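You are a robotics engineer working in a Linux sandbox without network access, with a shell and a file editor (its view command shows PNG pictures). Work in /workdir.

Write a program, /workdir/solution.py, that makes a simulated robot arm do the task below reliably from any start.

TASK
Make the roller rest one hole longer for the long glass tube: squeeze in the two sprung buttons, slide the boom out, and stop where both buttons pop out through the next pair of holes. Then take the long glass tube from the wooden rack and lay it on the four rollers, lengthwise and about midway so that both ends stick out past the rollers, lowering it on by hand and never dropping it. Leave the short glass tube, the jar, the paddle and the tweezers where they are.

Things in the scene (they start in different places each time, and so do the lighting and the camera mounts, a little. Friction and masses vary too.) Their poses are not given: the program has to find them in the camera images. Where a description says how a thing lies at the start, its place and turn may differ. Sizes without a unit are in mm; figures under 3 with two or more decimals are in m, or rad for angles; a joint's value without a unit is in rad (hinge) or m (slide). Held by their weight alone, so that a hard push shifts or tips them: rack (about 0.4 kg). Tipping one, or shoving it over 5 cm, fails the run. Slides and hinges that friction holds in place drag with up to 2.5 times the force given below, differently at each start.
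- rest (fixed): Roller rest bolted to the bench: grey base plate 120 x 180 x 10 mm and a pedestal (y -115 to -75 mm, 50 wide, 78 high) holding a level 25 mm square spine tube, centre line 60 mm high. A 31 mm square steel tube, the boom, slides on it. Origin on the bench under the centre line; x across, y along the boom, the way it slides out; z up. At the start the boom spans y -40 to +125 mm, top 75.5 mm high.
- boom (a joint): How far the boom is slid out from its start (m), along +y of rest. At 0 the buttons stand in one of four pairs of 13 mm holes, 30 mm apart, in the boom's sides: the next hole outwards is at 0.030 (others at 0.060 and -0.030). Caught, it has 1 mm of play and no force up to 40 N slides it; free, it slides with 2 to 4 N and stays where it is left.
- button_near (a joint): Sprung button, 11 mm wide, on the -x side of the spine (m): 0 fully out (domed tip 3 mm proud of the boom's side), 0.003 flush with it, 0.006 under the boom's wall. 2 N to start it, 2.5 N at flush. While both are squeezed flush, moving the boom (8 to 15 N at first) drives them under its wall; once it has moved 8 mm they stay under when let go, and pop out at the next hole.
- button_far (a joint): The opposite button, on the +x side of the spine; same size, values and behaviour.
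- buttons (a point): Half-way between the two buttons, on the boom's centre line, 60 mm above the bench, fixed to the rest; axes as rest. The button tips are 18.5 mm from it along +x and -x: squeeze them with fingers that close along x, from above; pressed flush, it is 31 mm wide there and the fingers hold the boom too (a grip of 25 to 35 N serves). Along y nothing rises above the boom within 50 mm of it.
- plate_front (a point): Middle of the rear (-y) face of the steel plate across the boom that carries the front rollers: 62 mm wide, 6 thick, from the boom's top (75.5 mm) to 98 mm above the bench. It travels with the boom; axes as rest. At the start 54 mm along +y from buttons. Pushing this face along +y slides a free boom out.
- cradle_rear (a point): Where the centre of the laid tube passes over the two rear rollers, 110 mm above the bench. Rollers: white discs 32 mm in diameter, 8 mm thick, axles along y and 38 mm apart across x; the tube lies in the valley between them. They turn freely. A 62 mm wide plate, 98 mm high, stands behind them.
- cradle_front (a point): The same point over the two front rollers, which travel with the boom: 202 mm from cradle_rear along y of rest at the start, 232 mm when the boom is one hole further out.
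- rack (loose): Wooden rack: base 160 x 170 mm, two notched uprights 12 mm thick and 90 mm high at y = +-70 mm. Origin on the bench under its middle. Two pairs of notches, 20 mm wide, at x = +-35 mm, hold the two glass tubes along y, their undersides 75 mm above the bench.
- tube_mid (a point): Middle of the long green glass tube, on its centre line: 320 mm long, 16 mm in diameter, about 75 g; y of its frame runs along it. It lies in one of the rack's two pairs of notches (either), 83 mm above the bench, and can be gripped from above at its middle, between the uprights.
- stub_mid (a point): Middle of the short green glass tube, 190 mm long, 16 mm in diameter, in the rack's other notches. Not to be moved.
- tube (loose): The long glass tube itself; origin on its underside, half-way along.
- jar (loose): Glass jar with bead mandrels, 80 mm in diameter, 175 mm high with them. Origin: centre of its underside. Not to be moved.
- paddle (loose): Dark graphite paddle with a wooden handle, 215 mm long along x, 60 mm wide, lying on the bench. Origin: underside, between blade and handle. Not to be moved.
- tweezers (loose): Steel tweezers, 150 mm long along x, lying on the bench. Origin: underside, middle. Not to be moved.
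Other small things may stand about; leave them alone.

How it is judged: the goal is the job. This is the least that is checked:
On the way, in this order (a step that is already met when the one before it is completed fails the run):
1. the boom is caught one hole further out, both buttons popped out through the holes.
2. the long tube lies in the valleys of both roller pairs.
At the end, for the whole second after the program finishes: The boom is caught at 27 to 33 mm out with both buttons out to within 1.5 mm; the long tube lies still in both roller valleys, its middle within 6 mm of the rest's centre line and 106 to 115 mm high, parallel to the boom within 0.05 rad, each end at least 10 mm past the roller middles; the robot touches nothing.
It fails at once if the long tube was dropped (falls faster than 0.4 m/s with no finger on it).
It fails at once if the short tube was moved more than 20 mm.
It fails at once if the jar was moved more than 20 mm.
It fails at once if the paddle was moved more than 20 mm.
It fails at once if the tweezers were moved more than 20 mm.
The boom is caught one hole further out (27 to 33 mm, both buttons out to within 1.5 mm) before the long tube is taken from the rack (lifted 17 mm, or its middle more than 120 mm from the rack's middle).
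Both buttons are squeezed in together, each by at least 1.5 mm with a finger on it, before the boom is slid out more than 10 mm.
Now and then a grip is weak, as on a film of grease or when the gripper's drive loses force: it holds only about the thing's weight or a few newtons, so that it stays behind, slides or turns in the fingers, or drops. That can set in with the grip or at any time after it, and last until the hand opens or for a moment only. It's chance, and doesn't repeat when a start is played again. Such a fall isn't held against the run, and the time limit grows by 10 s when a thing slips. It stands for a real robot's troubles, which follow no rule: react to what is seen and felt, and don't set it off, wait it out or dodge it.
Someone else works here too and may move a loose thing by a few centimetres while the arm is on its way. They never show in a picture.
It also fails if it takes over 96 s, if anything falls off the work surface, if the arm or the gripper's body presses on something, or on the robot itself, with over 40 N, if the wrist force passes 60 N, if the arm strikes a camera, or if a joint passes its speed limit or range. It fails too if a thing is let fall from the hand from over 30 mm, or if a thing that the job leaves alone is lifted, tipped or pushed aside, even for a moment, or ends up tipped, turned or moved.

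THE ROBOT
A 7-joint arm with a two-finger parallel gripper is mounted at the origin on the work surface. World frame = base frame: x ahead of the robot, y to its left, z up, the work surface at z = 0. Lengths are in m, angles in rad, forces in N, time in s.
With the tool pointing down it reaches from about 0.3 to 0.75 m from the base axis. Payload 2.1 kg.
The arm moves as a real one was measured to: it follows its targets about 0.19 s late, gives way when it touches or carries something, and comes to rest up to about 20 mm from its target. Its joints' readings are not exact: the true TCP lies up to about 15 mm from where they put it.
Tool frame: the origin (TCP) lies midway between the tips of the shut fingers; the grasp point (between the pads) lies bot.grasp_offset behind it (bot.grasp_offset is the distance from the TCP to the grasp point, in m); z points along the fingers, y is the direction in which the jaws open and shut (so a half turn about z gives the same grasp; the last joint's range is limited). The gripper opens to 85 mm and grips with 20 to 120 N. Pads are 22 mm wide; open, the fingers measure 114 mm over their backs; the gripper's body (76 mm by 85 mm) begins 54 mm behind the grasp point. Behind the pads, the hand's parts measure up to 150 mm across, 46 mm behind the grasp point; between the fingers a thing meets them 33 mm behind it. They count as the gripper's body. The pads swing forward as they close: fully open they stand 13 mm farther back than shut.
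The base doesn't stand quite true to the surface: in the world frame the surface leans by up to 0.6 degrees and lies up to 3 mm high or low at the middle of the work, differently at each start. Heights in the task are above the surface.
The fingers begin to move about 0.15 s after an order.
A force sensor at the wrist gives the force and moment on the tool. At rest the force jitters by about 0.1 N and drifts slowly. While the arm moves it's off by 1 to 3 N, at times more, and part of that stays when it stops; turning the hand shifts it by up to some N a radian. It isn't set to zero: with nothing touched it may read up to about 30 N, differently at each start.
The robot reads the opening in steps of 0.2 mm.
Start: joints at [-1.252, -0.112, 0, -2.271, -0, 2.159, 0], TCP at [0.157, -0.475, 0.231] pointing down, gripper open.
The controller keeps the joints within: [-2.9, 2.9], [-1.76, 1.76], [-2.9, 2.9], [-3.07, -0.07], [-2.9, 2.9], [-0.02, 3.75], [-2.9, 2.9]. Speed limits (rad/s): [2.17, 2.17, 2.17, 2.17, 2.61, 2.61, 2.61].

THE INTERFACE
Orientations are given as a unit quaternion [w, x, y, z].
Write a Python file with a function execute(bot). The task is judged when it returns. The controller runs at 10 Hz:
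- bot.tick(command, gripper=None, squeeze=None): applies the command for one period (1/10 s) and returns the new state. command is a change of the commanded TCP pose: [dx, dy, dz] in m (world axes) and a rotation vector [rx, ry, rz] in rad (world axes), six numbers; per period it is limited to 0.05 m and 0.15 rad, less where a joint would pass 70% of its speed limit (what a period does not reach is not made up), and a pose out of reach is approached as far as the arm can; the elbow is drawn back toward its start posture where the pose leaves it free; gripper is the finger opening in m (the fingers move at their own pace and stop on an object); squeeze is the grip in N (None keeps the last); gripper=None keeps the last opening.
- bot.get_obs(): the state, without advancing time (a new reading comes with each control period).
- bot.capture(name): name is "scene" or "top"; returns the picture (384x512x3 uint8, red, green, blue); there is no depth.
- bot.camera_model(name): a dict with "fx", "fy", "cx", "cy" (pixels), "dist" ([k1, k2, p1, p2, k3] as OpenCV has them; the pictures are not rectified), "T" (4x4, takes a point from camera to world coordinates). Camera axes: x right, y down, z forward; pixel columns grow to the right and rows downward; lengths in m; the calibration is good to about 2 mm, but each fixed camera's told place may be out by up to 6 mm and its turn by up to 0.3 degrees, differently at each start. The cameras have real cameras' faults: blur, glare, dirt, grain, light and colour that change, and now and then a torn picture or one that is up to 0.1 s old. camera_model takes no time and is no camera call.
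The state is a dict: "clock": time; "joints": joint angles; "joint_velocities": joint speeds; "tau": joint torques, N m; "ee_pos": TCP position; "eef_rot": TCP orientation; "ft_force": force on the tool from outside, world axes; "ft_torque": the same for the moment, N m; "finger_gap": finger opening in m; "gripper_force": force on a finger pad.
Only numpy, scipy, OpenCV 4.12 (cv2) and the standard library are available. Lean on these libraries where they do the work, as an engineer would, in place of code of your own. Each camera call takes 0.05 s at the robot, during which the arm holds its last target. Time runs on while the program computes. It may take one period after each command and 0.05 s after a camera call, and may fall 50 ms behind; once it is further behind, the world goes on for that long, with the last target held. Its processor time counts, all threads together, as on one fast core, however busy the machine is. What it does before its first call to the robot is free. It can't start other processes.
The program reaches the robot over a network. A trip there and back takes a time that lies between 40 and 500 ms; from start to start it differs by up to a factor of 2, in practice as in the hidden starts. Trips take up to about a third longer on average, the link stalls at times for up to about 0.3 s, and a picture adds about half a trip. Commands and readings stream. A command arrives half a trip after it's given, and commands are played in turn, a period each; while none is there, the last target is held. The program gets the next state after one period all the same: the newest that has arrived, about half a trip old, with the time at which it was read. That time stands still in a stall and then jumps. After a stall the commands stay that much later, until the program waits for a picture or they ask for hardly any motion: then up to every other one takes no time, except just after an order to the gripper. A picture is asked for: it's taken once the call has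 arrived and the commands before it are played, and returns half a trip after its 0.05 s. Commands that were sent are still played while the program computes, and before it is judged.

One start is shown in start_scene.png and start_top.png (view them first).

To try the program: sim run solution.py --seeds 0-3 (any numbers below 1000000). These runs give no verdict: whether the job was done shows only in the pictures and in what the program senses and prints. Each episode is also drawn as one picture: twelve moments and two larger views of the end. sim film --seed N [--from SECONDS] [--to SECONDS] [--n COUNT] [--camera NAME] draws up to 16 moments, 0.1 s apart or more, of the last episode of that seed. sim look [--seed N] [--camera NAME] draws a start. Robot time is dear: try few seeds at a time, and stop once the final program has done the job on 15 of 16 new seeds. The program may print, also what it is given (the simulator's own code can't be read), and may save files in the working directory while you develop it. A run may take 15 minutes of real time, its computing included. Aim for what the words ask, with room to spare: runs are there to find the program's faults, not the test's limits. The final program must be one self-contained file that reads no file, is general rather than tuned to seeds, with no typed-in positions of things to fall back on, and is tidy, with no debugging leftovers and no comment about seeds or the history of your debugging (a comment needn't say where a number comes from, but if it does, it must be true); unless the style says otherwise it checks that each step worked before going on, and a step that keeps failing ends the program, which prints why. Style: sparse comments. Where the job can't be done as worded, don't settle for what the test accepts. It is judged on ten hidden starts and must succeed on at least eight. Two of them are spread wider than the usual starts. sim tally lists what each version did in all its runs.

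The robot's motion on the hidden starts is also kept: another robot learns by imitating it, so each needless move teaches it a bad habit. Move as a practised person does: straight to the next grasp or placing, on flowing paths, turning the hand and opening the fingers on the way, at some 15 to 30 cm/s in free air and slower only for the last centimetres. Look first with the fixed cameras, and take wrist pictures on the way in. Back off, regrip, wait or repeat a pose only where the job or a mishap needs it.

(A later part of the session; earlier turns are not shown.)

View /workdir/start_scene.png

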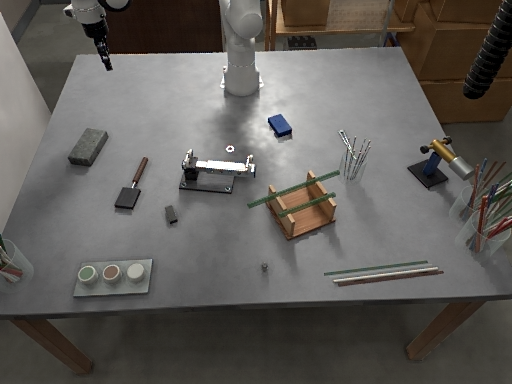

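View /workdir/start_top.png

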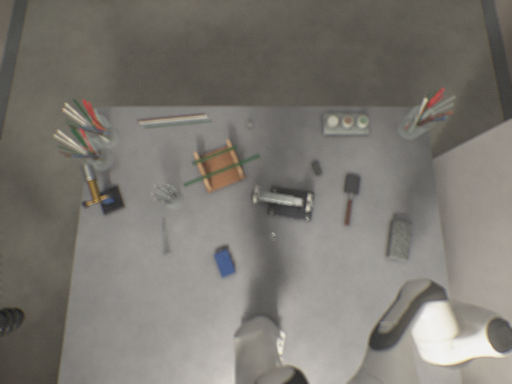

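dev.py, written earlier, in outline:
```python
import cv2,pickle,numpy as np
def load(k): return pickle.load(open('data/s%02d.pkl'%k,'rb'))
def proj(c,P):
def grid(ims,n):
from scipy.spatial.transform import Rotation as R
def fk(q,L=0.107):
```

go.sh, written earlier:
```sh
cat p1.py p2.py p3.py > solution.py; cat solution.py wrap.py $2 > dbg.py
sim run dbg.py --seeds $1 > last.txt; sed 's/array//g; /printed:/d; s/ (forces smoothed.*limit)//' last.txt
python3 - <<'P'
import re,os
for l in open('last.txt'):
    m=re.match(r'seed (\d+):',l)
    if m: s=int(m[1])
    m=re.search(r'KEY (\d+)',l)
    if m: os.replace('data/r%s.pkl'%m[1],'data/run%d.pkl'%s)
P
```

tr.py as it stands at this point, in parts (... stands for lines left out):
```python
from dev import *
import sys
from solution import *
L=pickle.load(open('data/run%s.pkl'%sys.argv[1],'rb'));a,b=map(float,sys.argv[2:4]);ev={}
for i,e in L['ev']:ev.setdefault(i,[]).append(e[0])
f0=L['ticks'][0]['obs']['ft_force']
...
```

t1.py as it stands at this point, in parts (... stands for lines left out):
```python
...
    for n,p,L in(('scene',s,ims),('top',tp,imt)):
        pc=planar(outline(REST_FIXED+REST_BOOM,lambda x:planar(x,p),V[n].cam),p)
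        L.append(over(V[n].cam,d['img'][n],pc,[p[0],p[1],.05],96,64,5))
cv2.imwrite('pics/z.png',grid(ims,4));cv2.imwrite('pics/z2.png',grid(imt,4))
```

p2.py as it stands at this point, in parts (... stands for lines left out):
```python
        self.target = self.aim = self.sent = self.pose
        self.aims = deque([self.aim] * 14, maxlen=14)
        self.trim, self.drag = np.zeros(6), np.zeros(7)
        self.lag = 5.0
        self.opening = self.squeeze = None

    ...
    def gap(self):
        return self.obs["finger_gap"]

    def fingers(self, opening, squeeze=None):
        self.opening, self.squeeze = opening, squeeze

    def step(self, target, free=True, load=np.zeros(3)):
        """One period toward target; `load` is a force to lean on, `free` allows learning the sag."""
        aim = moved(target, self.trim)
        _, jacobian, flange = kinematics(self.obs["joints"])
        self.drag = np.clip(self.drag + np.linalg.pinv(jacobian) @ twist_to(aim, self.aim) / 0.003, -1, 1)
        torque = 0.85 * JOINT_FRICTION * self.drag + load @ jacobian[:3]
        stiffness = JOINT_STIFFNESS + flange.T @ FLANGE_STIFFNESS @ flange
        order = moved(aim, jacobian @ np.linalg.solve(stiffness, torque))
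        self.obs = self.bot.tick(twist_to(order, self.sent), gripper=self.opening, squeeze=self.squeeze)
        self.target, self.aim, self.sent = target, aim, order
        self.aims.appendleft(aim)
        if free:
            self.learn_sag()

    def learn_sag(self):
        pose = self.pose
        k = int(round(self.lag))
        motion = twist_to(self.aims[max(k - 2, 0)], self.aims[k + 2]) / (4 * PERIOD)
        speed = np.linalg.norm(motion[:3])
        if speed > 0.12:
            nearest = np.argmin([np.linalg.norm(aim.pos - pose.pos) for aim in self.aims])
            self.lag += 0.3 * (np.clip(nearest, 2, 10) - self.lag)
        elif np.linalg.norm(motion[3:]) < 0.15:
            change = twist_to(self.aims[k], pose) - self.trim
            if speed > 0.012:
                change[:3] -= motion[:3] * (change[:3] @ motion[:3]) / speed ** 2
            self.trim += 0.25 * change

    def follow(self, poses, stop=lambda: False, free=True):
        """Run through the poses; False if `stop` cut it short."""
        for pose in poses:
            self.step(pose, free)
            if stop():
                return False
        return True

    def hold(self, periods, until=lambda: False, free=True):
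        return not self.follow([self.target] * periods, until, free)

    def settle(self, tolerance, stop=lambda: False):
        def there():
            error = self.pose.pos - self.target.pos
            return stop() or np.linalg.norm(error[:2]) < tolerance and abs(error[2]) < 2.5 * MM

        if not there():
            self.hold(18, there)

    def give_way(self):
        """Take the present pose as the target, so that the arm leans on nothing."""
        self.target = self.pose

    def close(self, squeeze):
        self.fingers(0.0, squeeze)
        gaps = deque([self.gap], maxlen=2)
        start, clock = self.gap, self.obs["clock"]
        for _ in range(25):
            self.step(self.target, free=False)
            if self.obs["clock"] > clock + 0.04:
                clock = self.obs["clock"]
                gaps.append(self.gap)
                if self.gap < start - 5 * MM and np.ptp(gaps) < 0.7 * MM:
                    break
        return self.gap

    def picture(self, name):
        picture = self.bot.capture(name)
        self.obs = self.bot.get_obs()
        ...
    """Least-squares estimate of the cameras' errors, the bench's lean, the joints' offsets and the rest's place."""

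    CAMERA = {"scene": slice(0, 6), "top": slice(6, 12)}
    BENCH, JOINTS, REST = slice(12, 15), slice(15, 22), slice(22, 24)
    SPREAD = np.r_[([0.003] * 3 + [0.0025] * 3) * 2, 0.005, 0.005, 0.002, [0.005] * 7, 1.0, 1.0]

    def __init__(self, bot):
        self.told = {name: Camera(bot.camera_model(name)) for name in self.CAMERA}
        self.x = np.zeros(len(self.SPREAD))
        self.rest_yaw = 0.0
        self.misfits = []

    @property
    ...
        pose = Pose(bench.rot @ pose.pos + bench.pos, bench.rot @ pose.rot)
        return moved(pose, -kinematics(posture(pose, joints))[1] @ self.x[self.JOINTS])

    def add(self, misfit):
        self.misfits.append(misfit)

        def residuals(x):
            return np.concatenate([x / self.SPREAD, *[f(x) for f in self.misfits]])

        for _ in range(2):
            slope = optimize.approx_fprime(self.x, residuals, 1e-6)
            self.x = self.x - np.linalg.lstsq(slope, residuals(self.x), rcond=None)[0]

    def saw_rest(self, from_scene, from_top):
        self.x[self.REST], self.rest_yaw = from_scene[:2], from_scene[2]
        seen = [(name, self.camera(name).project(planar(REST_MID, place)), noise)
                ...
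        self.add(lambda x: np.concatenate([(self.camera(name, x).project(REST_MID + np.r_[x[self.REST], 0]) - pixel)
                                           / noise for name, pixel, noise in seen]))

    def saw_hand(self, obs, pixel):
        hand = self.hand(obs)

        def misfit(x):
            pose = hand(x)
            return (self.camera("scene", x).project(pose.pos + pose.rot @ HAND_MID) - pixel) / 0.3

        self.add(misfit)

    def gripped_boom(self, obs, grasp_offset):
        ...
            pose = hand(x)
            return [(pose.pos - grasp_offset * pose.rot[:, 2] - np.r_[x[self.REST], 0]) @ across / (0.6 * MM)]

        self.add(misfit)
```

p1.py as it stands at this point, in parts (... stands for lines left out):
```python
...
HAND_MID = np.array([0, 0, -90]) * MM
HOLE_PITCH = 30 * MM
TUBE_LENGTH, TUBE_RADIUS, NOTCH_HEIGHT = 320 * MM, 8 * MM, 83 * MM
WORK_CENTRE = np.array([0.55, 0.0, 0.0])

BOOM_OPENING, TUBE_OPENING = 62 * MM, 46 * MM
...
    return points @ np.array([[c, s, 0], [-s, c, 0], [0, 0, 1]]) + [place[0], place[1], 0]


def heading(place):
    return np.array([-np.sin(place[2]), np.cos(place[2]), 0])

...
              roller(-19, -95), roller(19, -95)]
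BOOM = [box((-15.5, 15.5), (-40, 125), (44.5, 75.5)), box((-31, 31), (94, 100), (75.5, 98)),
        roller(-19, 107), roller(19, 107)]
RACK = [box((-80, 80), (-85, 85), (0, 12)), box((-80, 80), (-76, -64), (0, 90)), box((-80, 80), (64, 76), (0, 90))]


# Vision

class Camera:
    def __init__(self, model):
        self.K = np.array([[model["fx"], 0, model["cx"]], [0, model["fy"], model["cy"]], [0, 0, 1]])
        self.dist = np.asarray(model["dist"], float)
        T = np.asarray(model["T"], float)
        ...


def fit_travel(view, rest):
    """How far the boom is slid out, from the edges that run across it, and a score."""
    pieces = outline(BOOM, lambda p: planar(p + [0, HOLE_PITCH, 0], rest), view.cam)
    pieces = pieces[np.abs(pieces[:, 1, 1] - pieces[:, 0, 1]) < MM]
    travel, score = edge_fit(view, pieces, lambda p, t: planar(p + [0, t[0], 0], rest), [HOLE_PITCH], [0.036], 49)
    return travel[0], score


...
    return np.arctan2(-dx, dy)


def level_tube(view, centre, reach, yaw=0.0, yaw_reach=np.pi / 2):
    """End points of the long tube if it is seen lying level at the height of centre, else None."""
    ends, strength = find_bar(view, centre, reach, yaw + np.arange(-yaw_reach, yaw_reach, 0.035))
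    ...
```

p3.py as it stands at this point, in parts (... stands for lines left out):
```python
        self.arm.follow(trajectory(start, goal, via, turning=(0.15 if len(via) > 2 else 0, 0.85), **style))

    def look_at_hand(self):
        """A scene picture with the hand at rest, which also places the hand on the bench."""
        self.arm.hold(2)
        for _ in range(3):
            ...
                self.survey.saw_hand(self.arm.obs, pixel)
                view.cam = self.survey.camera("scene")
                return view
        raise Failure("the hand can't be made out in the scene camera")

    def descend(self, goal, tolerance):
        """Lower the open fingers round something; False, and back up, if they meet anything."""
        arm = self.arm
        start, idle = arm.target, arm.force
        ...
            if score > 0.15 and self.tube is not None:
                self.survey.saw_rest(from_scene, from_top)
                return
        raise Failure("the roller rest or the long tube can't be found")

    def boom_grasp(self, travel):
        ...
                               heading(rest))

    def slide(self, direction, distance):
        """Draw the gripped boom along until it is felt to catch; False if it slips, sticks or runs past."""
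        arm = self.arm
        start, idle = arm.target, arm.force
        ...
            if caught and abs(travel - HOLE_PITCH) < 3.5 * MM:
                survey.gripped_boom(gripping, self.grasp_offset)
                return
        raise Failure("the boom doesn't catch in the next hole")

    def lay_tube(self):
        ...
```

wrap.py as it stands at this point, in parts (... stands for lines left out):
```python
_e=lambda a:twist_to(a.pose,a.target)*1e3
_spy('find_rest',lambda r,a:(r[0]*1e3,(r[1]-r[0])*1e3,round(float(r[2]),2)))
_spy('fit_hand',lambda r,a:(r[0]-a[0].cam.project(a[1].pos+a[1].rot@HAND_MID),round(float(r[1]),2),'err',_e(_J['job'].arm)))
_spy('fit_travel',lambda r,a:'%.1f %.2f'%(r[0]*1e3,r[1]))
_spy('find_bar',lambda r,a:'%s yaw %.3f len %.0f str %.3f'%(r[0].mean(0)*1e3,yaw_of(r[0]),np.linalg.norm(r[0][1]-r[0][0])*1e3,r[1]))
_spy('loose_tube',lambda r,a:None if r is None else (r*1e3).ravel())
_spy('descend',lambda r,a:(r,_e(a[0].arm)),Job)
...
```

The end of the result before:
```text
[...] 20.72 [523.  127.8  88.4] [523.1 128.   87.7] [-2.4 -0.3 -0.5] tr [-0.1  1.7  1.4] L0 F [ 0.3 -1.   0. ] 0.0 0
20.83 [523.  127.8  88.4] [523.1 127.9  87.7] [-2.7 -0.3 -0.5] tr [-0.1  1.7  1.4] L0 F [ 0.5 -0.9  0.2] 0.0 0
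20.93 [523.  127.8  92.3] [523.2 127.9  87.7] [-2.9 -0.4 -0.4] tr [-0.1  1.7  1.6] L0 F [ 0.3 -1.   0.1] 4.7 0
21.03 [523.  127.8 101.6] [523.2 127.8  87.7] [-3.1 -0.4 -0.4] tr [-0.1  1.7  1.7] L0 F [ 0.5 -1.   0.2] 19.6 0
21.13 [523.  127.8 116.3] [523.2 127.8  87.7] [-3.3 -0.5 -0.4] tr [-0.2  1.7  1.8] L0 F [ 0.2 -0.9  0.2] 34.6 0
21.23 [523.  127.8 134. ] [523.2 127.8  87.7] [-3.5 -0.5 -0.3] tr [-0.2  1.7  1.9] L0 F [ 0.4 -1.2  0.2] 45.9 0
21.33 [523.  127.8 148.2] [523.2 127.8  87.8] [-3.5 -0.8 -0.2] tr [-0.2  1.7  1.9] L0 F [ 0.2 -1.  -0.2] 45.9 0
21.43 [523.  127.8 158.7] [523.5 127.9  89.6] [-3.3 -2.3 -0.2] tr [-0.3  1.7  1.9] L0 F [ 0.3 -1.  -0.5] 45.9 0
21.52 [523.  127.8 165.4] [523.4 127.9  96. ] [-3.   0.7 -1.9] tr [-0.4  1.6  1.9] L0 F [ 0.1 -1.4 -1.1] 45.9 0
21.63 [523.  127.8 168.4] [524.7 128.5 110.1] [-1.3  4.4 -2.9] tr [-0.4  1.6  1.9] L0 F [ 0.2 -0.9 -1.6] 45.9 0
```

View /workdir/pics/film_22_7.png

```bash
cd /workdir; sim tally | tail -3; cat > shots.py <<'E'
from dev import *
import sys
ims=[]
for s in sys.argv[1:]:
    L=pickle.load(open('data/run%s.pkl'%s,'rb'))
    for sh in L['shots'][2:]:
        u,v=proj(L['cam'][sh['name']],[L['rest'][0]+.06,L['rest'][1]*.7,.08]).astype(int)
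        ims.append(cv2.resize(sh['im'][max(v-70,0):max(v-70,0)+140,u-80:u+80,::-1],None,fx=3,fy=3,interpolation=cv2.INTER_CUBIC));cv2.putText(ims[-1],'%s %.1f'%(s,sh['obs']['clock']),(5,20),0,.6,(0,255,255),2)
cv2.imwrite('pics/z.png',grid(ims,4))
E
python3 shots.py 7
```

View /workdir/pics/z.png

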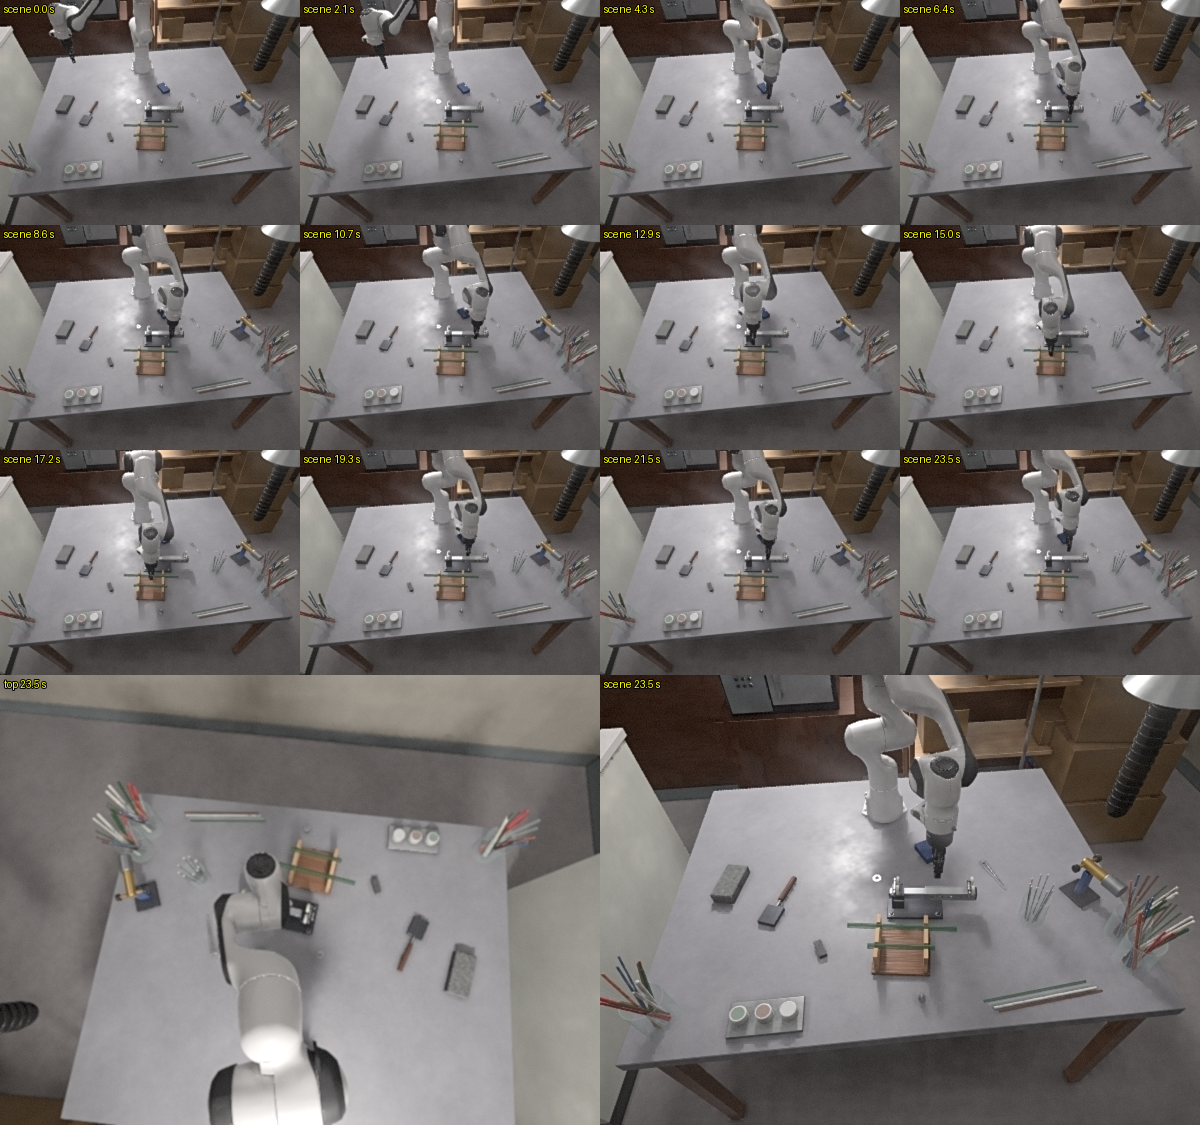

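```text
version 4, probe3.py: 1 runs, on seeds 3; peak wrist force 1 N, highest fall 0 mm, largest shift of a thing to be left alone 0 mm
version 5, dbg.py: 1 runs, on seeds 7; peak wrist force 23 N, highest fall 0 mm, largest shift of a thing to be left alone 0 mm
The program as it stands hasn't run.
```

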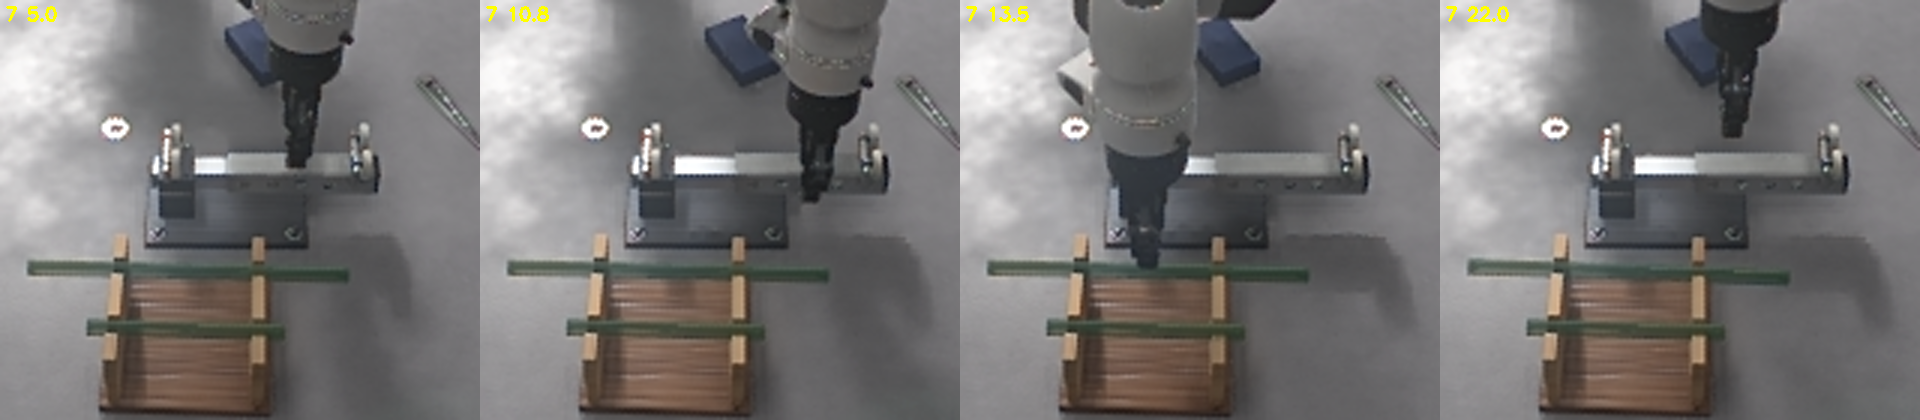

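```bash
cd /workdir; python3 - <<'E'
s=open('p2.py').read()
a=s.index("    def step(self, target");b=s.index("    def give_way")
s=s[:a]+'''    def step(self, target, free=True, load=np.zeros(3)):
        """One period toward target, leaning with the force `load`; the sag is learnt only in free air."""
        aim = moved(target, self.trim)
        _, jacobian, flange = kinematics(self.obs["joints"])
        self.drag = np.clip(self.drag + np.linalg.pinv(jacobian) @ twist_to(aim, self.aim) / 0.003, -1, 1)
        torque = 0.85 * JOINT_FRICTION * self.drag + load @ jacobian[:3]
        stiffness = JOINT_STIFFNESS + flange.T @ FLANGE_STIFFNESS @ flange
        order = moved(aim, jacobian @ np.linalg.solve(stiffness, torque))
        self.obs = self.bot.tick(twist_to(order, self.sent), gripper=self.opening, squeeze=self.squeeze)
        self.target, self.aim, self.sent = target, aim, order
        self.aims.appendleft(aim)
        if free:
            self.learn_sag()

    def learn_sag(self, at_rest=False):
        """Compare the reading with the aim it answers to, `lag` periods back, across the way of travel."""
        pose = self.pose
        k = int(round(self.lag))
        motion = twist_to(self.aims[max(k - 2, 0)], self.aims[k + 2]) / (4 * PERIOD)
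        speed = np.linalg.norm(motion[:3])
        if speed > 0.12:
            nearest = np.argmin([np.linalg.norm(aim.pos - pose.pos) for aim in self.aims])
            self.lag += 0.3 * (np.clip(nearest, 2, 10) - self.lag)
        elif at_rest or speed > 0.02 and self.slow_for > 3:
            change = twist_to(self.aims[k], pose) - self.trim
            way = unit(motion[:3]) if speed > 0.02 else UP
            change[:3] -= way * (change[:3] @ way)
            self.trim += 0.25 * change
        steady = 0.02 < speed < 0.12 and np.linalg.norm(motion[3:]) < 0.1
        self.slow_for = self.slow_for + 1 if steady else 0

    def follow(self, poses, stop=lambda: False, free=True):
        """Run through the poses; False if `stop` cut it short."""
        for pose in poses:
            self.step(pose, free)
            if stop():
                return False
        return True

    def hold(self, periods):
        self.follow([self.target] * periods, free=False)

    def settle(self, tolerance, stop):
        for _ in range(20):
            error = self.pose.pos - self.target.pos
            if stop() or np.linalg.norm(error[:2]) < tolerance and error[2] < 9 * MM:
                return
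            self.step(self.target, free=False)
            self.learn_sag(at_rest=error[2] < 15 * MM)

'''+s[b:]
s=s.replace("self.lag = 5.0","self.lag, self.slow_for = 5.0, 0")
s=s.replace('''    def fingers(self''','''    @property
    def grip_failed(self):
        return self.obs["gripper_force"] < 0.35 * self.squeeze

    def fingers(self''')
a=s.index("    def close(self");b=s.index("    def picture")
s=s[:a]+'''    def close(self, squeeze):
        """Shut the fingers; the opening at which they stop."""
        self.fingers(0.0, squeeze)
        start = self.gap
        for _ in range(25):
            before = self.obs
            self.hold(1)
            fresh = self.obs["clock"] > before["clock"] + 0.04
            if fresh and self.gap < start - 5 * MM and (abs(self.gap - before["finger_gap"]) < 0.7 * MM):
                break
        return self.gap

'''+s[b:]
s=s.replace("self.misfits = []","self.misfits = {}").replace("""    def add(self, misfit):
        self.misfits.append(misfit)
""","""    def add(self, key, misfit):
        self.misfits[key] = misfit
""").replace("for f in self.misfits]","for f in self.misfits.values()]")
a=s.index("    def saw_rest");b=s.index("    def saw_hand")
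s=s[:a]+'''    def saw_rest(self, view, place):
        pixel, noise = view.cam.project(planar(REST_MID, place)), self.NOISE[view.cam.name]
        if view.cam.name == "scene":
            self.rest_yaw = place[2]
        if not self.misfits:
            self.x[self.REST] = place[:2]
        self.add(view.cam.name, lambda x: (
            self.camera(view.cam.name, x).project(REST_MID + np.r_[x[self.REST], 0]) - pixel) / noise)

'''+s[b:]
s=s.replace("""- pixel) / 0.3

        self.add(misfit)""","""- pixel) / self.NOISE["scene"]

        self.add(obs["clock"], misfit)""").replace("self.add(misfit)",'self.add("grip", misfit)')
s=s.replace("    BENCH, JOINTS",'    NOISE = {"scene": 0.27, "top": 0.7}\n    BENCH, JOINTS').replace("Camera(bot.camera_model(name))","Camera(name, bot.camera_model(name))")
open('p2.py','w').write(s)
s=open('p1.py').read()
s=s.replace("    def __init__(self, model):\n","    def __init__(self, name, model):\n        self.name = name\n")
s=s.replace("WORK_CENTRE = np","JAR_HEIGHT = 175 * MM\nWORK_CENTRE = np").replace("TRIES = 4","TUBE_DEPTH = 17 * MM\nTRIES = 4")
s=s.replace("""RACK = [box((-80, 80), (-85, 85), (0, 12)), box((-80, 80), (-76, -64), (0, 90)), box((-80, 80), (64, 76), (0, 90))]""",
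"""RACK = [box((-80, 80), (-85, 85), (0, 12)), box((-80, 80), (-76, -64), (0, 90)), box((-80, 80), (64, 76), (0, 90))]
SHORT_TUBE = box((27, 43), (-95, 95), (75, 91))""")
s+='''

def find_rack(view, tube):
    """The rack's (x, y, yaw) from the long tube in it, turned so that the short tube is on its +x side."""
    line = np.outer(np.linspace(-0.05, 0.05, 20), [0, 1, 0]) + NOTCH_HEIGHT * UP
    strips = line + np.outer([55, 70, 85], [MM, 0, 0])[:, None]
    places = [np.r_[tube.mean(0)[:2], yaw_of(tube) + flip] for flip in (0, np.pi)]
    place = max(places, key=lambda p: sample(view.green, view.cam.project(planar(strips, p))).mean(1) @ [-1, 2, -1])
    return np.r_[planar(np.array([35 * MM, 0, 0]), place)[:2], place[2]]
'''
s=s.replace('''def heading(place):''','''def local(points, place):
    return planar(points - [place[0], place[1], 0], (0, 0, -place[2]))


def heading(place):''')
open('p1.py','w').write(s)
E
cat > p3.py <<'E'


# The job

def block(x, y, z):
    return np.array(list(itertools.product(*[np.linspace(a, b, int((b - a) / 6) + 2) for a, b in (x, y, z)]))) * MM


HAND_ROOM = np.concatenate([block((-11, 11), (-31, 31), (-40, 0)), block((-17, 17), (-50, 50), (-70, -40)),
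                            block((-17, 17), (-70, 70), (-100, -70))])


class Job:
    def __init__(self, bot):
        self.survey = Survey(bot)
        self.arm = Arm(bot)
        self.grasp_offset = bot.grasp_offset
        self.home = self.arm.target
        self.tube = self.rack = None
        self.racked = True

    def view(self, name):
        return View(self.survey.camera(name), self.arm.picture(name))

    def astride(self, point, axis, depth):
        """The hand's pose across a bar, from above, its fingertips `depth` past a point on the bar."""
        down = unit(axis * axis[2] - UP)
        poses = [Pose(point + depth * down, np.c_[x, np.cross(down, x), down]) for x in (axis, -axis)]
        poses.sort(key=lambda pose: -pose.rot[:, 0] @ self.arm.target.rot[:, 0])
        return poses[0 if abs(posture(poses[0], self.arm.obs["joints"])[6]) < 2.75 else 1]

    def reading(self, pose):
        return self.survey.reading(pose, self.arm.obs["joints"])

    def route(self, goal, height, creep=0.0):
        """A path to a pose on the bench that crosses at no less than this height and comes down from above."""
        start, end = self.arm.target, self.reading(goal)
        height += end.pos[2] - goal.pos[2]
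        run = (end.pos - start.pos) * [1, 1, 0]
        if np.linalg.norm(run) < 0.02:
            return trajectory(start, end, creep=creep)
        rise = [np.r_[start.pos[:2], height]] if start.pos[2] < height - 0.01 else []
        top = np.r_[end.pos[:2], max(height, end.pos[2])]
        via = [*rise, top - 0.02 * unit(run), (top + end.pos) / 2]
        return trajectory(start, end, via, creep=creep, turning=(0.25, 0.75) if rise else (0, 0.85))

    def look_at_hand(self):
        """A scene picture with the hand at rest, which also places the hand on the bench."""
        self.arm.hold(4)
        for _ in range(3):
            view = self.view("scene")
            pixel, score = fit_hand(view, self.survey.hand(self.arm.obs)(self.survey.x), self.arm.gap)
            if score > 0.2:
                self.survey.saw_hand(self.arm.obs, pixel)
                view.cam = self.survey.camera("scene")
                return view
        raise Failure("the hand can't be made out in the scene camera")

    def descend(self, goal, tolerance):
        """Lower the open fingers round something; False, and back up, if they meet anything."""
        arm = self.arm
        start, end, idle = arm.target, self.reading(goal), arm.force

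        def bumped():
            return (arm.force - idle)[2] > 9

        via = [raised(end, 0.75 * (start.pos[2] - end.pos[2])).pos]
        if arm.follow(trajectory(start, end, via, speed=0.1, creep=0.006, turning=(0, 0.4)), bumped):
            arm.settle(tolerance, bumped)
        if bumped():
            arm.follow(trajectory(arm.target, start), free=False)
            return False
        return True

    def look_over_bench(self):
        for _ in range(3):
            scene, top = self.view("scene"), self.view("top")
            from_scene, from_top, score = find_rest(scene, top)
            self.tube = level_tube(scene, WORK_CENTRE + NOTCH_HEIGHT * UP, 0.3)
            if score > 0.15 and self.tube is not None:
                self.rack = find_rack(scene, self.tube)
                self.survey.saw_rest(scene, from_scene)
                self.survey.saw_rest(top, from_top)
                return
        raise Failure("the roller rest or the long tube can't be found")

    # The boom

    def boom_grasp(self, travel):
        """On the buttons; on a boom that is part of the way, at a spot that stays off the hole they must enter."""
        shift = max(travel - 2 * MM, 0) if travel < HOLE_PITCH else travel - 2 * HOLE_PITCH
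        rest = self.survey.rest
        return self.astride(planar(BUTTONS + [0, shift, 0], rest), heading(rest), self.grasp_offset - 5 * MM)

    def look_at_rest(self):
        view, before = self.look_at_hand(), self.survey.rest
        place, _ = fit_rest(view, before, (0.008, 0.016, 0.03))
        agrees = np.linalg.norm((place - before)[:2]) < 4 * MM
        self.survey.saw_rest(view, (place + before) / 2 if agrees else place)

    def slide(self, direction, distance):
        """Draw the gripped boom along until it is felt to catch; False if it slips, sticks or runs past."""
        arm = self.arm
        start, idle = arm.target, arm.force
        lead, gone, caught = 0.0, 0.0, False
        history = deque(maxlen=4)
        for pull in np.arange(7, 45, 1.3):
            lead = min(lead + 5 * MM, gone + 15 * MM, distance)
            arm.step(Pose(start.pos + direction * lead, start.rot), free=False, load=direction * pull)
            gone, felt = (arm.pose.pos - start.pos) @ direction, (idle - arm.force) @ direction
            history.append((arm.obs["clock"], gone))
            elapsed, advance = np.subtract(history[-1], history[0])
            if gone > distance + 8 * MM or arm.grip_failed:
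                break
            if gone > distance - 5 * MM and elapsed > 0.2 and advance < 0.8 * MM and felt > 11:
                caught = True
                break
        arm.give_way()
        arm.hold(2)
        return caught

    def lengthen_rest(self):
        arm, survey = self.arm, self.survey
        arm.fingers(BOOM_OPENING)
        arm.follow(self.route(raised(self.boom_grasp(0), 0.06), JAR_HEIGHT + 0.015))
        self.look_at_rest()
        travel = 0.0
        for _ in range(TRIES):
            if not self.descend(self.boom_grasp(travel), 3 * MM):
                self.look_at_rest()
                continue
            caught = False
            if 27 * MM < arm.close(BOOM_GRIP) < 35 * MM and not arm.grip_failed:
                arm.give_way()
                gripping = arm.obs
                caught = self.slide(heading(survey.rest) * np.sign(HOLE_PITCH - travel), abs(HOLE_PITCH - travel))
                survey.gripped_boom(gripping, self.grasp_offset)
            arm.fingers(BOOM_OPENING)
            arm.hold(2)
            for _ in range(2 if caught else 1):
                travel = fit_travel(self.view("scene"), survey.rest)
                if caught and abs(travel - HOLE_PITCH) < 6 * MM:
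                    return
        raise Failure("the boom doesn't catch in the next hole")

    # The tube

    def tube_grasp(self):
        """The pose to take the tube in, as near its middle as the hand has room, and that middle in the tool frame."""
        mid, axis = self.tube.mean(0), unit(self.tube[1] - self.tube[0])
        rest = self.survey.rest
        obstacles = [(REST_FIXED, rest), (RACK + [SHORT_TUBE], self.rack),
                     (BOOM, np.r_[planar(np.array([0, HOLE_PITCH, 0]), rest)[:2], rest[2]])]
        centred = self.astride(mid, axis, 0)

        def candidate(offset, depth):
            return Pose(mid + offset * axis + depth * centred.rot[:, 2], centred.rot)

        def merit(choice):
            pose = candidate(*choice)
            points = HAND_ROOM @ pose.rot.T + pose.pos
            room = min(part.clearance(local(points, place)) for parts, place in obstacles for part in parts)
            return min(room, pose.pos[2] + 6 * MM, 6 * MM) - 0.02 * abs(choice[0]) + 0.1 * choice[1]

        choices = itertools.product(np.arange(-80, 81, 20) * MM, (TUBE_DEPTH, 12 * MM, 7 * MM))
        pose = candidate(0, TUBE_DEPTH) if self.racked else candidate(*max(choices, key=merit))
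        return pose, (mid - pose.pos) @ pose.rot

    def take_tube(self):
        """Close on the tube; its middle in the tool frame, or None if the fingers didn't get it."""
        arm = self.arm
        arm.fingers(TUBE_OPENING)
        pose, _ = self.tube_grasp()
        if np.linalg.norm(self.reading(pose).pos - arm.target.pos) > 0.02:
            arm.follow(self.route(raised(pose, 0.05), 0.15 if self.racked else JAR_HEIGHT + 0.015))
        view = self.look_at_hand()
        if abs(self.tube[1, 2] - self.tube[0, 2]) < 0.01:
            tube = level_tube(view, self.tube.mean(0), 0.07, yaw_of(self.tube), 0.45)
            if tube is not None:
                self.tube = tube
            elif self.racked:
                return None
        if self.racked:
            self.rack = self.rack + (find_rack(view, self.tube) - self.rack) * 0
        pose, held_at = self.tube_grasp()
        if self.descend(pose, 1.5 * MM) and 12 * MM < arm.close(TUBE_GRIP) < 20 * MM and not arm.grip_failed:
            return held_at
        return None

    def carry_tube(self, held_at):
        """Bring the tube over and lower it until the rollers bear it; False if the grip fails on the way."""
        arm, rest = self.arm, self.survey.rest
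        start = arm.target
        goal = self.astride(planar(CRADLE_MID, rest), heading(rest), 0)
        goal = Pose(goal.pos - goal.rot @ held_at, goal.rot)
        height = JAR_HEIGHT + TUBE_RADIUS + 0.012 + held_at[2]
        path = self.route(goal, height, creep=0.012)
        seat = path[-1]
        path += [raised(seat, -depth * MM) for depth in np.arange(2, 14)]
        idle = deque([arm.force[2]], maxlen=4)
        for pose in path:
            over_seat = np.linalg.norm((arm.pose.pos - seat.pos)[:2]) < 0.01
            above = arm.pose.pos[2] - seat.pos[2]
            arm.step(pose, free=not over_seat or above > 0.01)
            if arm.gap < 10 * MM:
                return False
            if arm.grip_failed and np.linalg.norm((pose.pos - start.pos)[:2]) < 0.01:
                arm.follow(trajectory(pose, start, speed=0.12, creep=0.01), free=False)
                arm.hold(2)
                return False
            if not over_seat or above > 0.008:
                idle.append(arm.force[2])
            if over_seat and above < 0.025 and arm.force[2] - np.median(idle) > (4 if above > 0.008 else 2):
                break
        return True

    def tube_laid(self, view):
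        rest = self.survey.rest
        tube = level_tube(view, planar(CRADLE_MID, rest), 0.04, rest[2], 0.1)
        if tube is None:
            return False
        ends = local(tube, rest) - CRADLE_MID
        return np.abs(ends[:, 0]).max() < 7 * MM and abs(ends[:, 1].mean()) < 25 * MM

    def find_tube_again(self, view):
        """Look for it where it lay, and else with both cameras, the arm out of their way."""
        tube = level_tube(view, self.tube.mean(0), 0.03, yaw_of(self.tube), 0.1)
        if self.racked and tube is not None and np.abs(tube - self.tube).max() < 10 * MM:
            return
        arm = self.arm
        centre = np.r_[(self.tube.mean(0)[:2] + self.survey.rest[:2]) / 2, 0.05]
        arm.follow(self.route(self.home, self.home.pos[2]))
        for _ in range(3):
            tube = loose_tube([self.view("scene"), self.view("top")], centre)
            if tube is not None:
                self.tube, self.racked = tube, False
                if np.abs(tube[:, 2] - TUBE_RADIUS).max() < 0.012:
                    self.tube[:, 2] = TUBE_RADIUS
                return
        raise Failure("the long tube is lost from sight")

    def lay_tube(self):
        arm = self.arm
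        for _ in range(TRIES):
            held_at = self.take_tube()
            lowered = held_at is not None and self.carry_tube(held_at)
            arm.fingers(TUBE_OPENING)
            arm.hold(3)
            if lowered:
                arm.follow(trajectory(arm.target, raised(arm.target, 0.07)), free=False)
            view = self.view("scene")
            if self.tube_laid(view):
                if not lowered:
                    arm.follow(trajectory(arm.target, raised(arm.target, max(0.16 - arm.target.pos[2], 0))))
                return
            self.find_tube_again(view)
        raise Failure("the long tube can't be brought onto the rollers")


def execute(bot):
    job = Job(bot)
    try:
        job.look_over_bench()
        job.lengthen_rest()
        job.lay_tube()
    except Failure as failure:
        print("Stopped:", failure)
    else:
        print("The boom is one hole further out and the long tube lies on the rollers.")
E
python3 - <<'E'
s=open('/workdir/p3.py').read()
s=s.replace("""            tube = level_tube(view, self.tube.mean(0), 0.07, yaw_of(self.tube), 0.45)
            if tube is not None:
                self.tube = tube
            elif self.racked:
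                return None
        if self.racked:
            self.rack = self.rack + (find_rack(view, self.tube) - self.rack) * 0
""","""            tube = level_tube(view, self.tube.mean(0), 0.07, yaw_of(self.tube), 0.45)
            if self.racked:
                if tube is None:
                    return None
                on_tube = local(np.r_[self.rack[:2], 0], place_of(self.tube))
                self.rack = np.r_[planar(on_tube, place_of(tube))[:2], self.rack[2] + yaw_of(tube) - yaw_of(self.tube)]
            self.tube = self.tube if tube is None else tube
""")
open('/workdir/p3.py','w').write(s)
s=open('/workdir/p1.py').read()
s=s.replace("def level_tube","def place_of(ends):\n    return np.r_[ends.mean(0)[:2], yaw_of(ends)]\n\n\ndef level_tube").replace("places = [np.r_[tube.mean(0)[:2], yaw_of(tube) + flip] for flip in (0, np.pi)]","places = [place_of(tube), place_of(tube[::-1])]")
s=s.replace("run across it, and a score.","run across it.").replace("travel, score = edge_fit","travel, _ = edge_fit").replace("return travel[0], score","return travel[0]")
open('/workdir/p1.py','w').write(s)
s=open('/workdir/wrap.py').read()
s=s.replace("'%.1f %.2f'%(r[0]*1e3,r[1])","'%.1f'%(r*1e3)").replace("_cl=Arm","_spy('carry_tube',lambda r,a:(r,_e(a[0].arm)),Job)\n_spy('level_tube',lambda r,a:None if r is None else (local(r,_J['job'].survey.rest)-CRADLE_MID)[:,:2].ravel()*1e3)\n_spy('saw_rest',lambda r,a:(a[2]-a[0].rest)*1e3,Survey)\n_cl=Arm")
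s=s.replace("_spy('find_bar',lambda r,a:'%s yaw","_spy('find_bar',lambda r,a:'%s yaw")
open('/workdir/wrap.py','w').write(s)
E
bash go.sh 0-3; sim tally | tail -2; python3 shots.py 0 1 2 3
```

View /workdir/pics/z.png

```text
seed 0: ran (25.01 s, 0.29 s of it while the program computed)
  peaks: {'wrist_N': 23.56, 'joint_speed': 0.48}
    1.0 find_rest (([ 434.5,  -32.9, -205.8]), ([17.9, -0.5, -3. ]), 0.25)
    1.0 find_bar [675.  198.2  83. ] yaw 0.529 len 324 str 0.070
    1.0 level_tube [758.4  38.3 591.3 315.9]
    1.0 saw_rest [ 0. -0.  0.]
    1.0 saw_rest [ 6.7 -0.3 -3. ]
    5.2 fit_hand (([-0.5, -1.6]), 0.43, 'err', ([-3.4, -1.9, -6.7, -2.3, 14.9,  5.1]))
    5.2 saw_rest [-0.2  0.1  0. ]
    7.3 descend (True, ([-2.7,  0.7, -4. ,  0.5,  7.4, -4. ]))
    8.3 close gap 30.9 F 36 moved [  7.8  -2.1   2.  -11.3 -17.9   7.3] dF [-4.2 -0.6  7.2]
    10.2 slide True
    11.2 fit_travel 30.8
    14.4 fit_hand (([0.1, 1. ]), 0.32, 'err', ([  7.3,   1. ,  -4.2,  -7.2, -14.7,   8. ]))
    14.4 find_bar [683.7 198.9  83. ] yaw 0.547 len 324 str 0.054
    14.4 level_tube [291.1 136.1  71.2 374. ]
    17.1 descend (True, ([ 1.3,  1.1, -2.4, 11.6, -2.1,  5. ]))
    18.2 close gap 14.8 F 35 moved [  0.1  -2.9  -0.6 -20.   -3.    1.8] dF [0.1 0.1 1.2]
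    21.7 carry_tube (True, ([-0.3, -0.7,  3.4, -3.1, 16.4,  0.7]))
    23.5 find_bar [451.2 -15.9 110. ] yaw -0.201 len 316 str 0.041
    23.5 level_tube [  -0.6 -162.     3.8  154. ]
    The boom is one hole further out and the long tube lies on the rollers.
    KEY 362933
seed 1: ran (23.67 s, 0.28 s of it while the program computed)
  peaks: {'wrist_N': 20.93, 'joint_speed': 0.34}
    1.0 find_rest (([510.4, 138. , 199. ]), ([-10.7,   9.4,  -2.7]), 0.22)
    1.0 find_bar [643.3  41.1  83. ] yaw -0.031 len 316 str 0.085
    1.0 level_tube [ 641.6 -137.9  647.7  178.1]
    1.0 saw_rest [0. 0. 0.]
    1.0 saw_rest [-3.9  4.8 -2.7]
    5.7 fit_hand (([-0.3, -1. ]), 0.41, 'err', ([ -1.2,  -4. ,  -8.7, -15.1,   6. ,   7. ]))
    5.7 saw_rest [ 0.4 -0.2  0. ]
    7.6 descend (True, ([-1.3, -2.3, -3.7, -9.9,  3. ,  2.9]))
    8.6 close gap 31.1 F 35 moved [  5.9   5.2   0.4  20.2 -13.8 -12.9] dF [-1.6 -1.1  5.1]
    10.3 slide True
    11.2 fit_travel 30.9
    14.2 fit_hand (([0.1, 0.2]), 0.4, 'err', ([ 0.2, -0. , -5.2, -2.1,  3.8, -4. ]))
    14.2 find_bar [640.7  47.2  83. ] yaw -0.015 len 320 str 0.087
    14.2 level_tube [  77.7 -298.2  148.    14. ]
    16.6 descend (True, ([ 1.1,  1. , -3.1,  5.2,  0.4, -2.9]))
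    17.6 close gap 14.8 F 35 moved [-0.7 -1.8 -0.8 -7.4 -0.7  7.1] dF [ 0.4 -0.   0.1]
    20.4 carry_tube (True, ([ 0.2, -0.5,  4.8, -3.5,  0.3,  0.3]))
    22.2 find_bar [503.8 163.7 110. ] yaw 0.207 len 324 str 0.082
    22.2 level_tube [   0.7 -162.     0.8  162. ]
    The boom is one hole further out and the long tube lies on the rollers.
    KEY 373974
seed 2: ran (23.57 s, 0.28 s of it while the program computed)
  peaks: {'wrist_N': 23.29, 'joint_speed': 0.53}
    0.9 find_rest (([ 449.5,   53.4, -169.7]), ([  3.3,  -2.7, -31.1]), 0.24)
    0.9 find_bar [687.9  81.2  83. ] yaw 0.214 len 320 str 0.055
    0.9 level_tube [725.6 -95.4 654.7 216.7]
    0.9 saw_rest [0. 0. 0.]
    0.9 saw_rest [  1.2  -1.4 -31.1]
    5.4 fit_hand (([ 0.3, -0.4]), 0.49, 'err', ([-1.5, -2.2, -6.8, -3.9, 15.9,  6.3]))
    5.4 saw_rest [-0.  -0.1  0. ]
    7.2 descend (True, ([-1.7, -1. , -3.9, -2.4,  9.2,  2.6]))
    8.0 close gap 30.7 F 39 moved [  4.4   0.8  -0.2  -9.2 -17.5   4.1] dF [-2.2 -1.8  3.9]
    9.7 slide True
    10.6 fit_travel 30.0
    13.4 fit_hand (([-0.1,  0.7]), 0.42, 'err', ([  5.6,   0.2,  -4.3, -13.8, -14.2,   3.4]))
    13.4 find_bar [690.6  79.7  83. ] yaw 0.229 len 320 str 0.060
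    13.4 level_tube [292.4 -99.8 170.1 195.9]
    16.2 descend (True, ([ 1.3,  2.3, -2.9,  7.1, -4.2, -2.4]))
    17.1 close gap 14.8 F 35 moved [-0.3 -3.  -0.4 -3.4  1.5 -0.5] dF [0.2 0.3 1.2]
    20.4 carry_tube (True, ([-0.8, -2.8,  5.6, -4.9, 11.2,  2.4]))
    22.1 find_bar [455.9  67.9 110. ] yaw -0.165 len 316 str 0.023
    22.1 level_tube [   3.4 -162.     0.3  154. ]
    The boom is one hole further out and the long tube lies on the rollers.
    KEY 380208
seed 3: ran (19.83 s, 0.28 s of it while the program computed)
  peaks: {'wrist_N': 17.97, 'joint_speed': 0.48}
    0.6 find_rest (([ 498.4, -100.5,   34.7]), ([-4.6, -2.8, 21. ]), 0.26)
    0.6 find_bar [685.5  35.4  83. ] yaw 0.284 len 316 str 0.057
    0.6 level_tube [ 730.6 -137.   643.1  166.6]
    0.6 saw_rest [ 0. -0.  0.]
    0.6 saw_rest [-1.8 -1.5 21. ]
    4.4 fit_hand (([-1.1, -1. ]), 0.47, 'err', ([-0.7, -1.9, -6.8, -4. , 10.5,  7. ]))
    4.4 saw_rest [0.3 0.1 0. ]
    5.6 descend (True, ([-2. , -1. ,  0.6, -2.2,  7.2,  4.3]))
    6.4 close gap 30.9 F 40 moved [  4.1   0.9  -3.4  -4.8 -13.1  -4.3] dF [-3.7  0.   5.2]
    8.1 slide True
    8.8 fit_travel 30.0
    11.3 fit_hand (([-0. ,  0.7]), 0.38, 'err', ([ 4.5, -0.1, -4.3, -4.4, -5.8,  3.8]))
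    11.3 find_bar [687.4  33.9  83. ] yaw 0.285 len 320 str 0.052
    11.3 level_tube [232.  -48.3 154.7 262.3]
    12.8 descend (True, ([ 0.4, -1.3, -3. , -8.9,  0.2, -2.5]))
    13.6 close gap 14.8 F 35 moved [ 0.2  4.   0.2 19.7 -0.5  1. ] dF [-0.  -0.3  0.4]
    16.8 carry_tube (True, ([-0.9,  0.4,  3.7,  5.9,  8.5,  1.5]))
    18.4 find_bar [498.2 -82.  110. ] yaw 0.041 len 320 str 0.023
    18.4 level_tube [   1.8 -162.     4.5  158. ]
    The boom is one hole further out and the long tube lies on the rollers.
    KEY 370845
seed 0 drawn, picture: /workdir/pics/film_26_0.png
seed 1 drawn, picture: /workdir/pics/film_26_1.png
seed 2 drawn, picture: /workdir/pics/film_26_2.png
seed 3 drawn, picture: /workdir/pics/film_26_3.png
4 run
version 6, dbg.py: 4 runs, on seeds 0-3; peak wrist force 24 N, highest fall 0 mm, largest shift of a thing to be left alone 0 mm
The program as it stands hasn't run.
```

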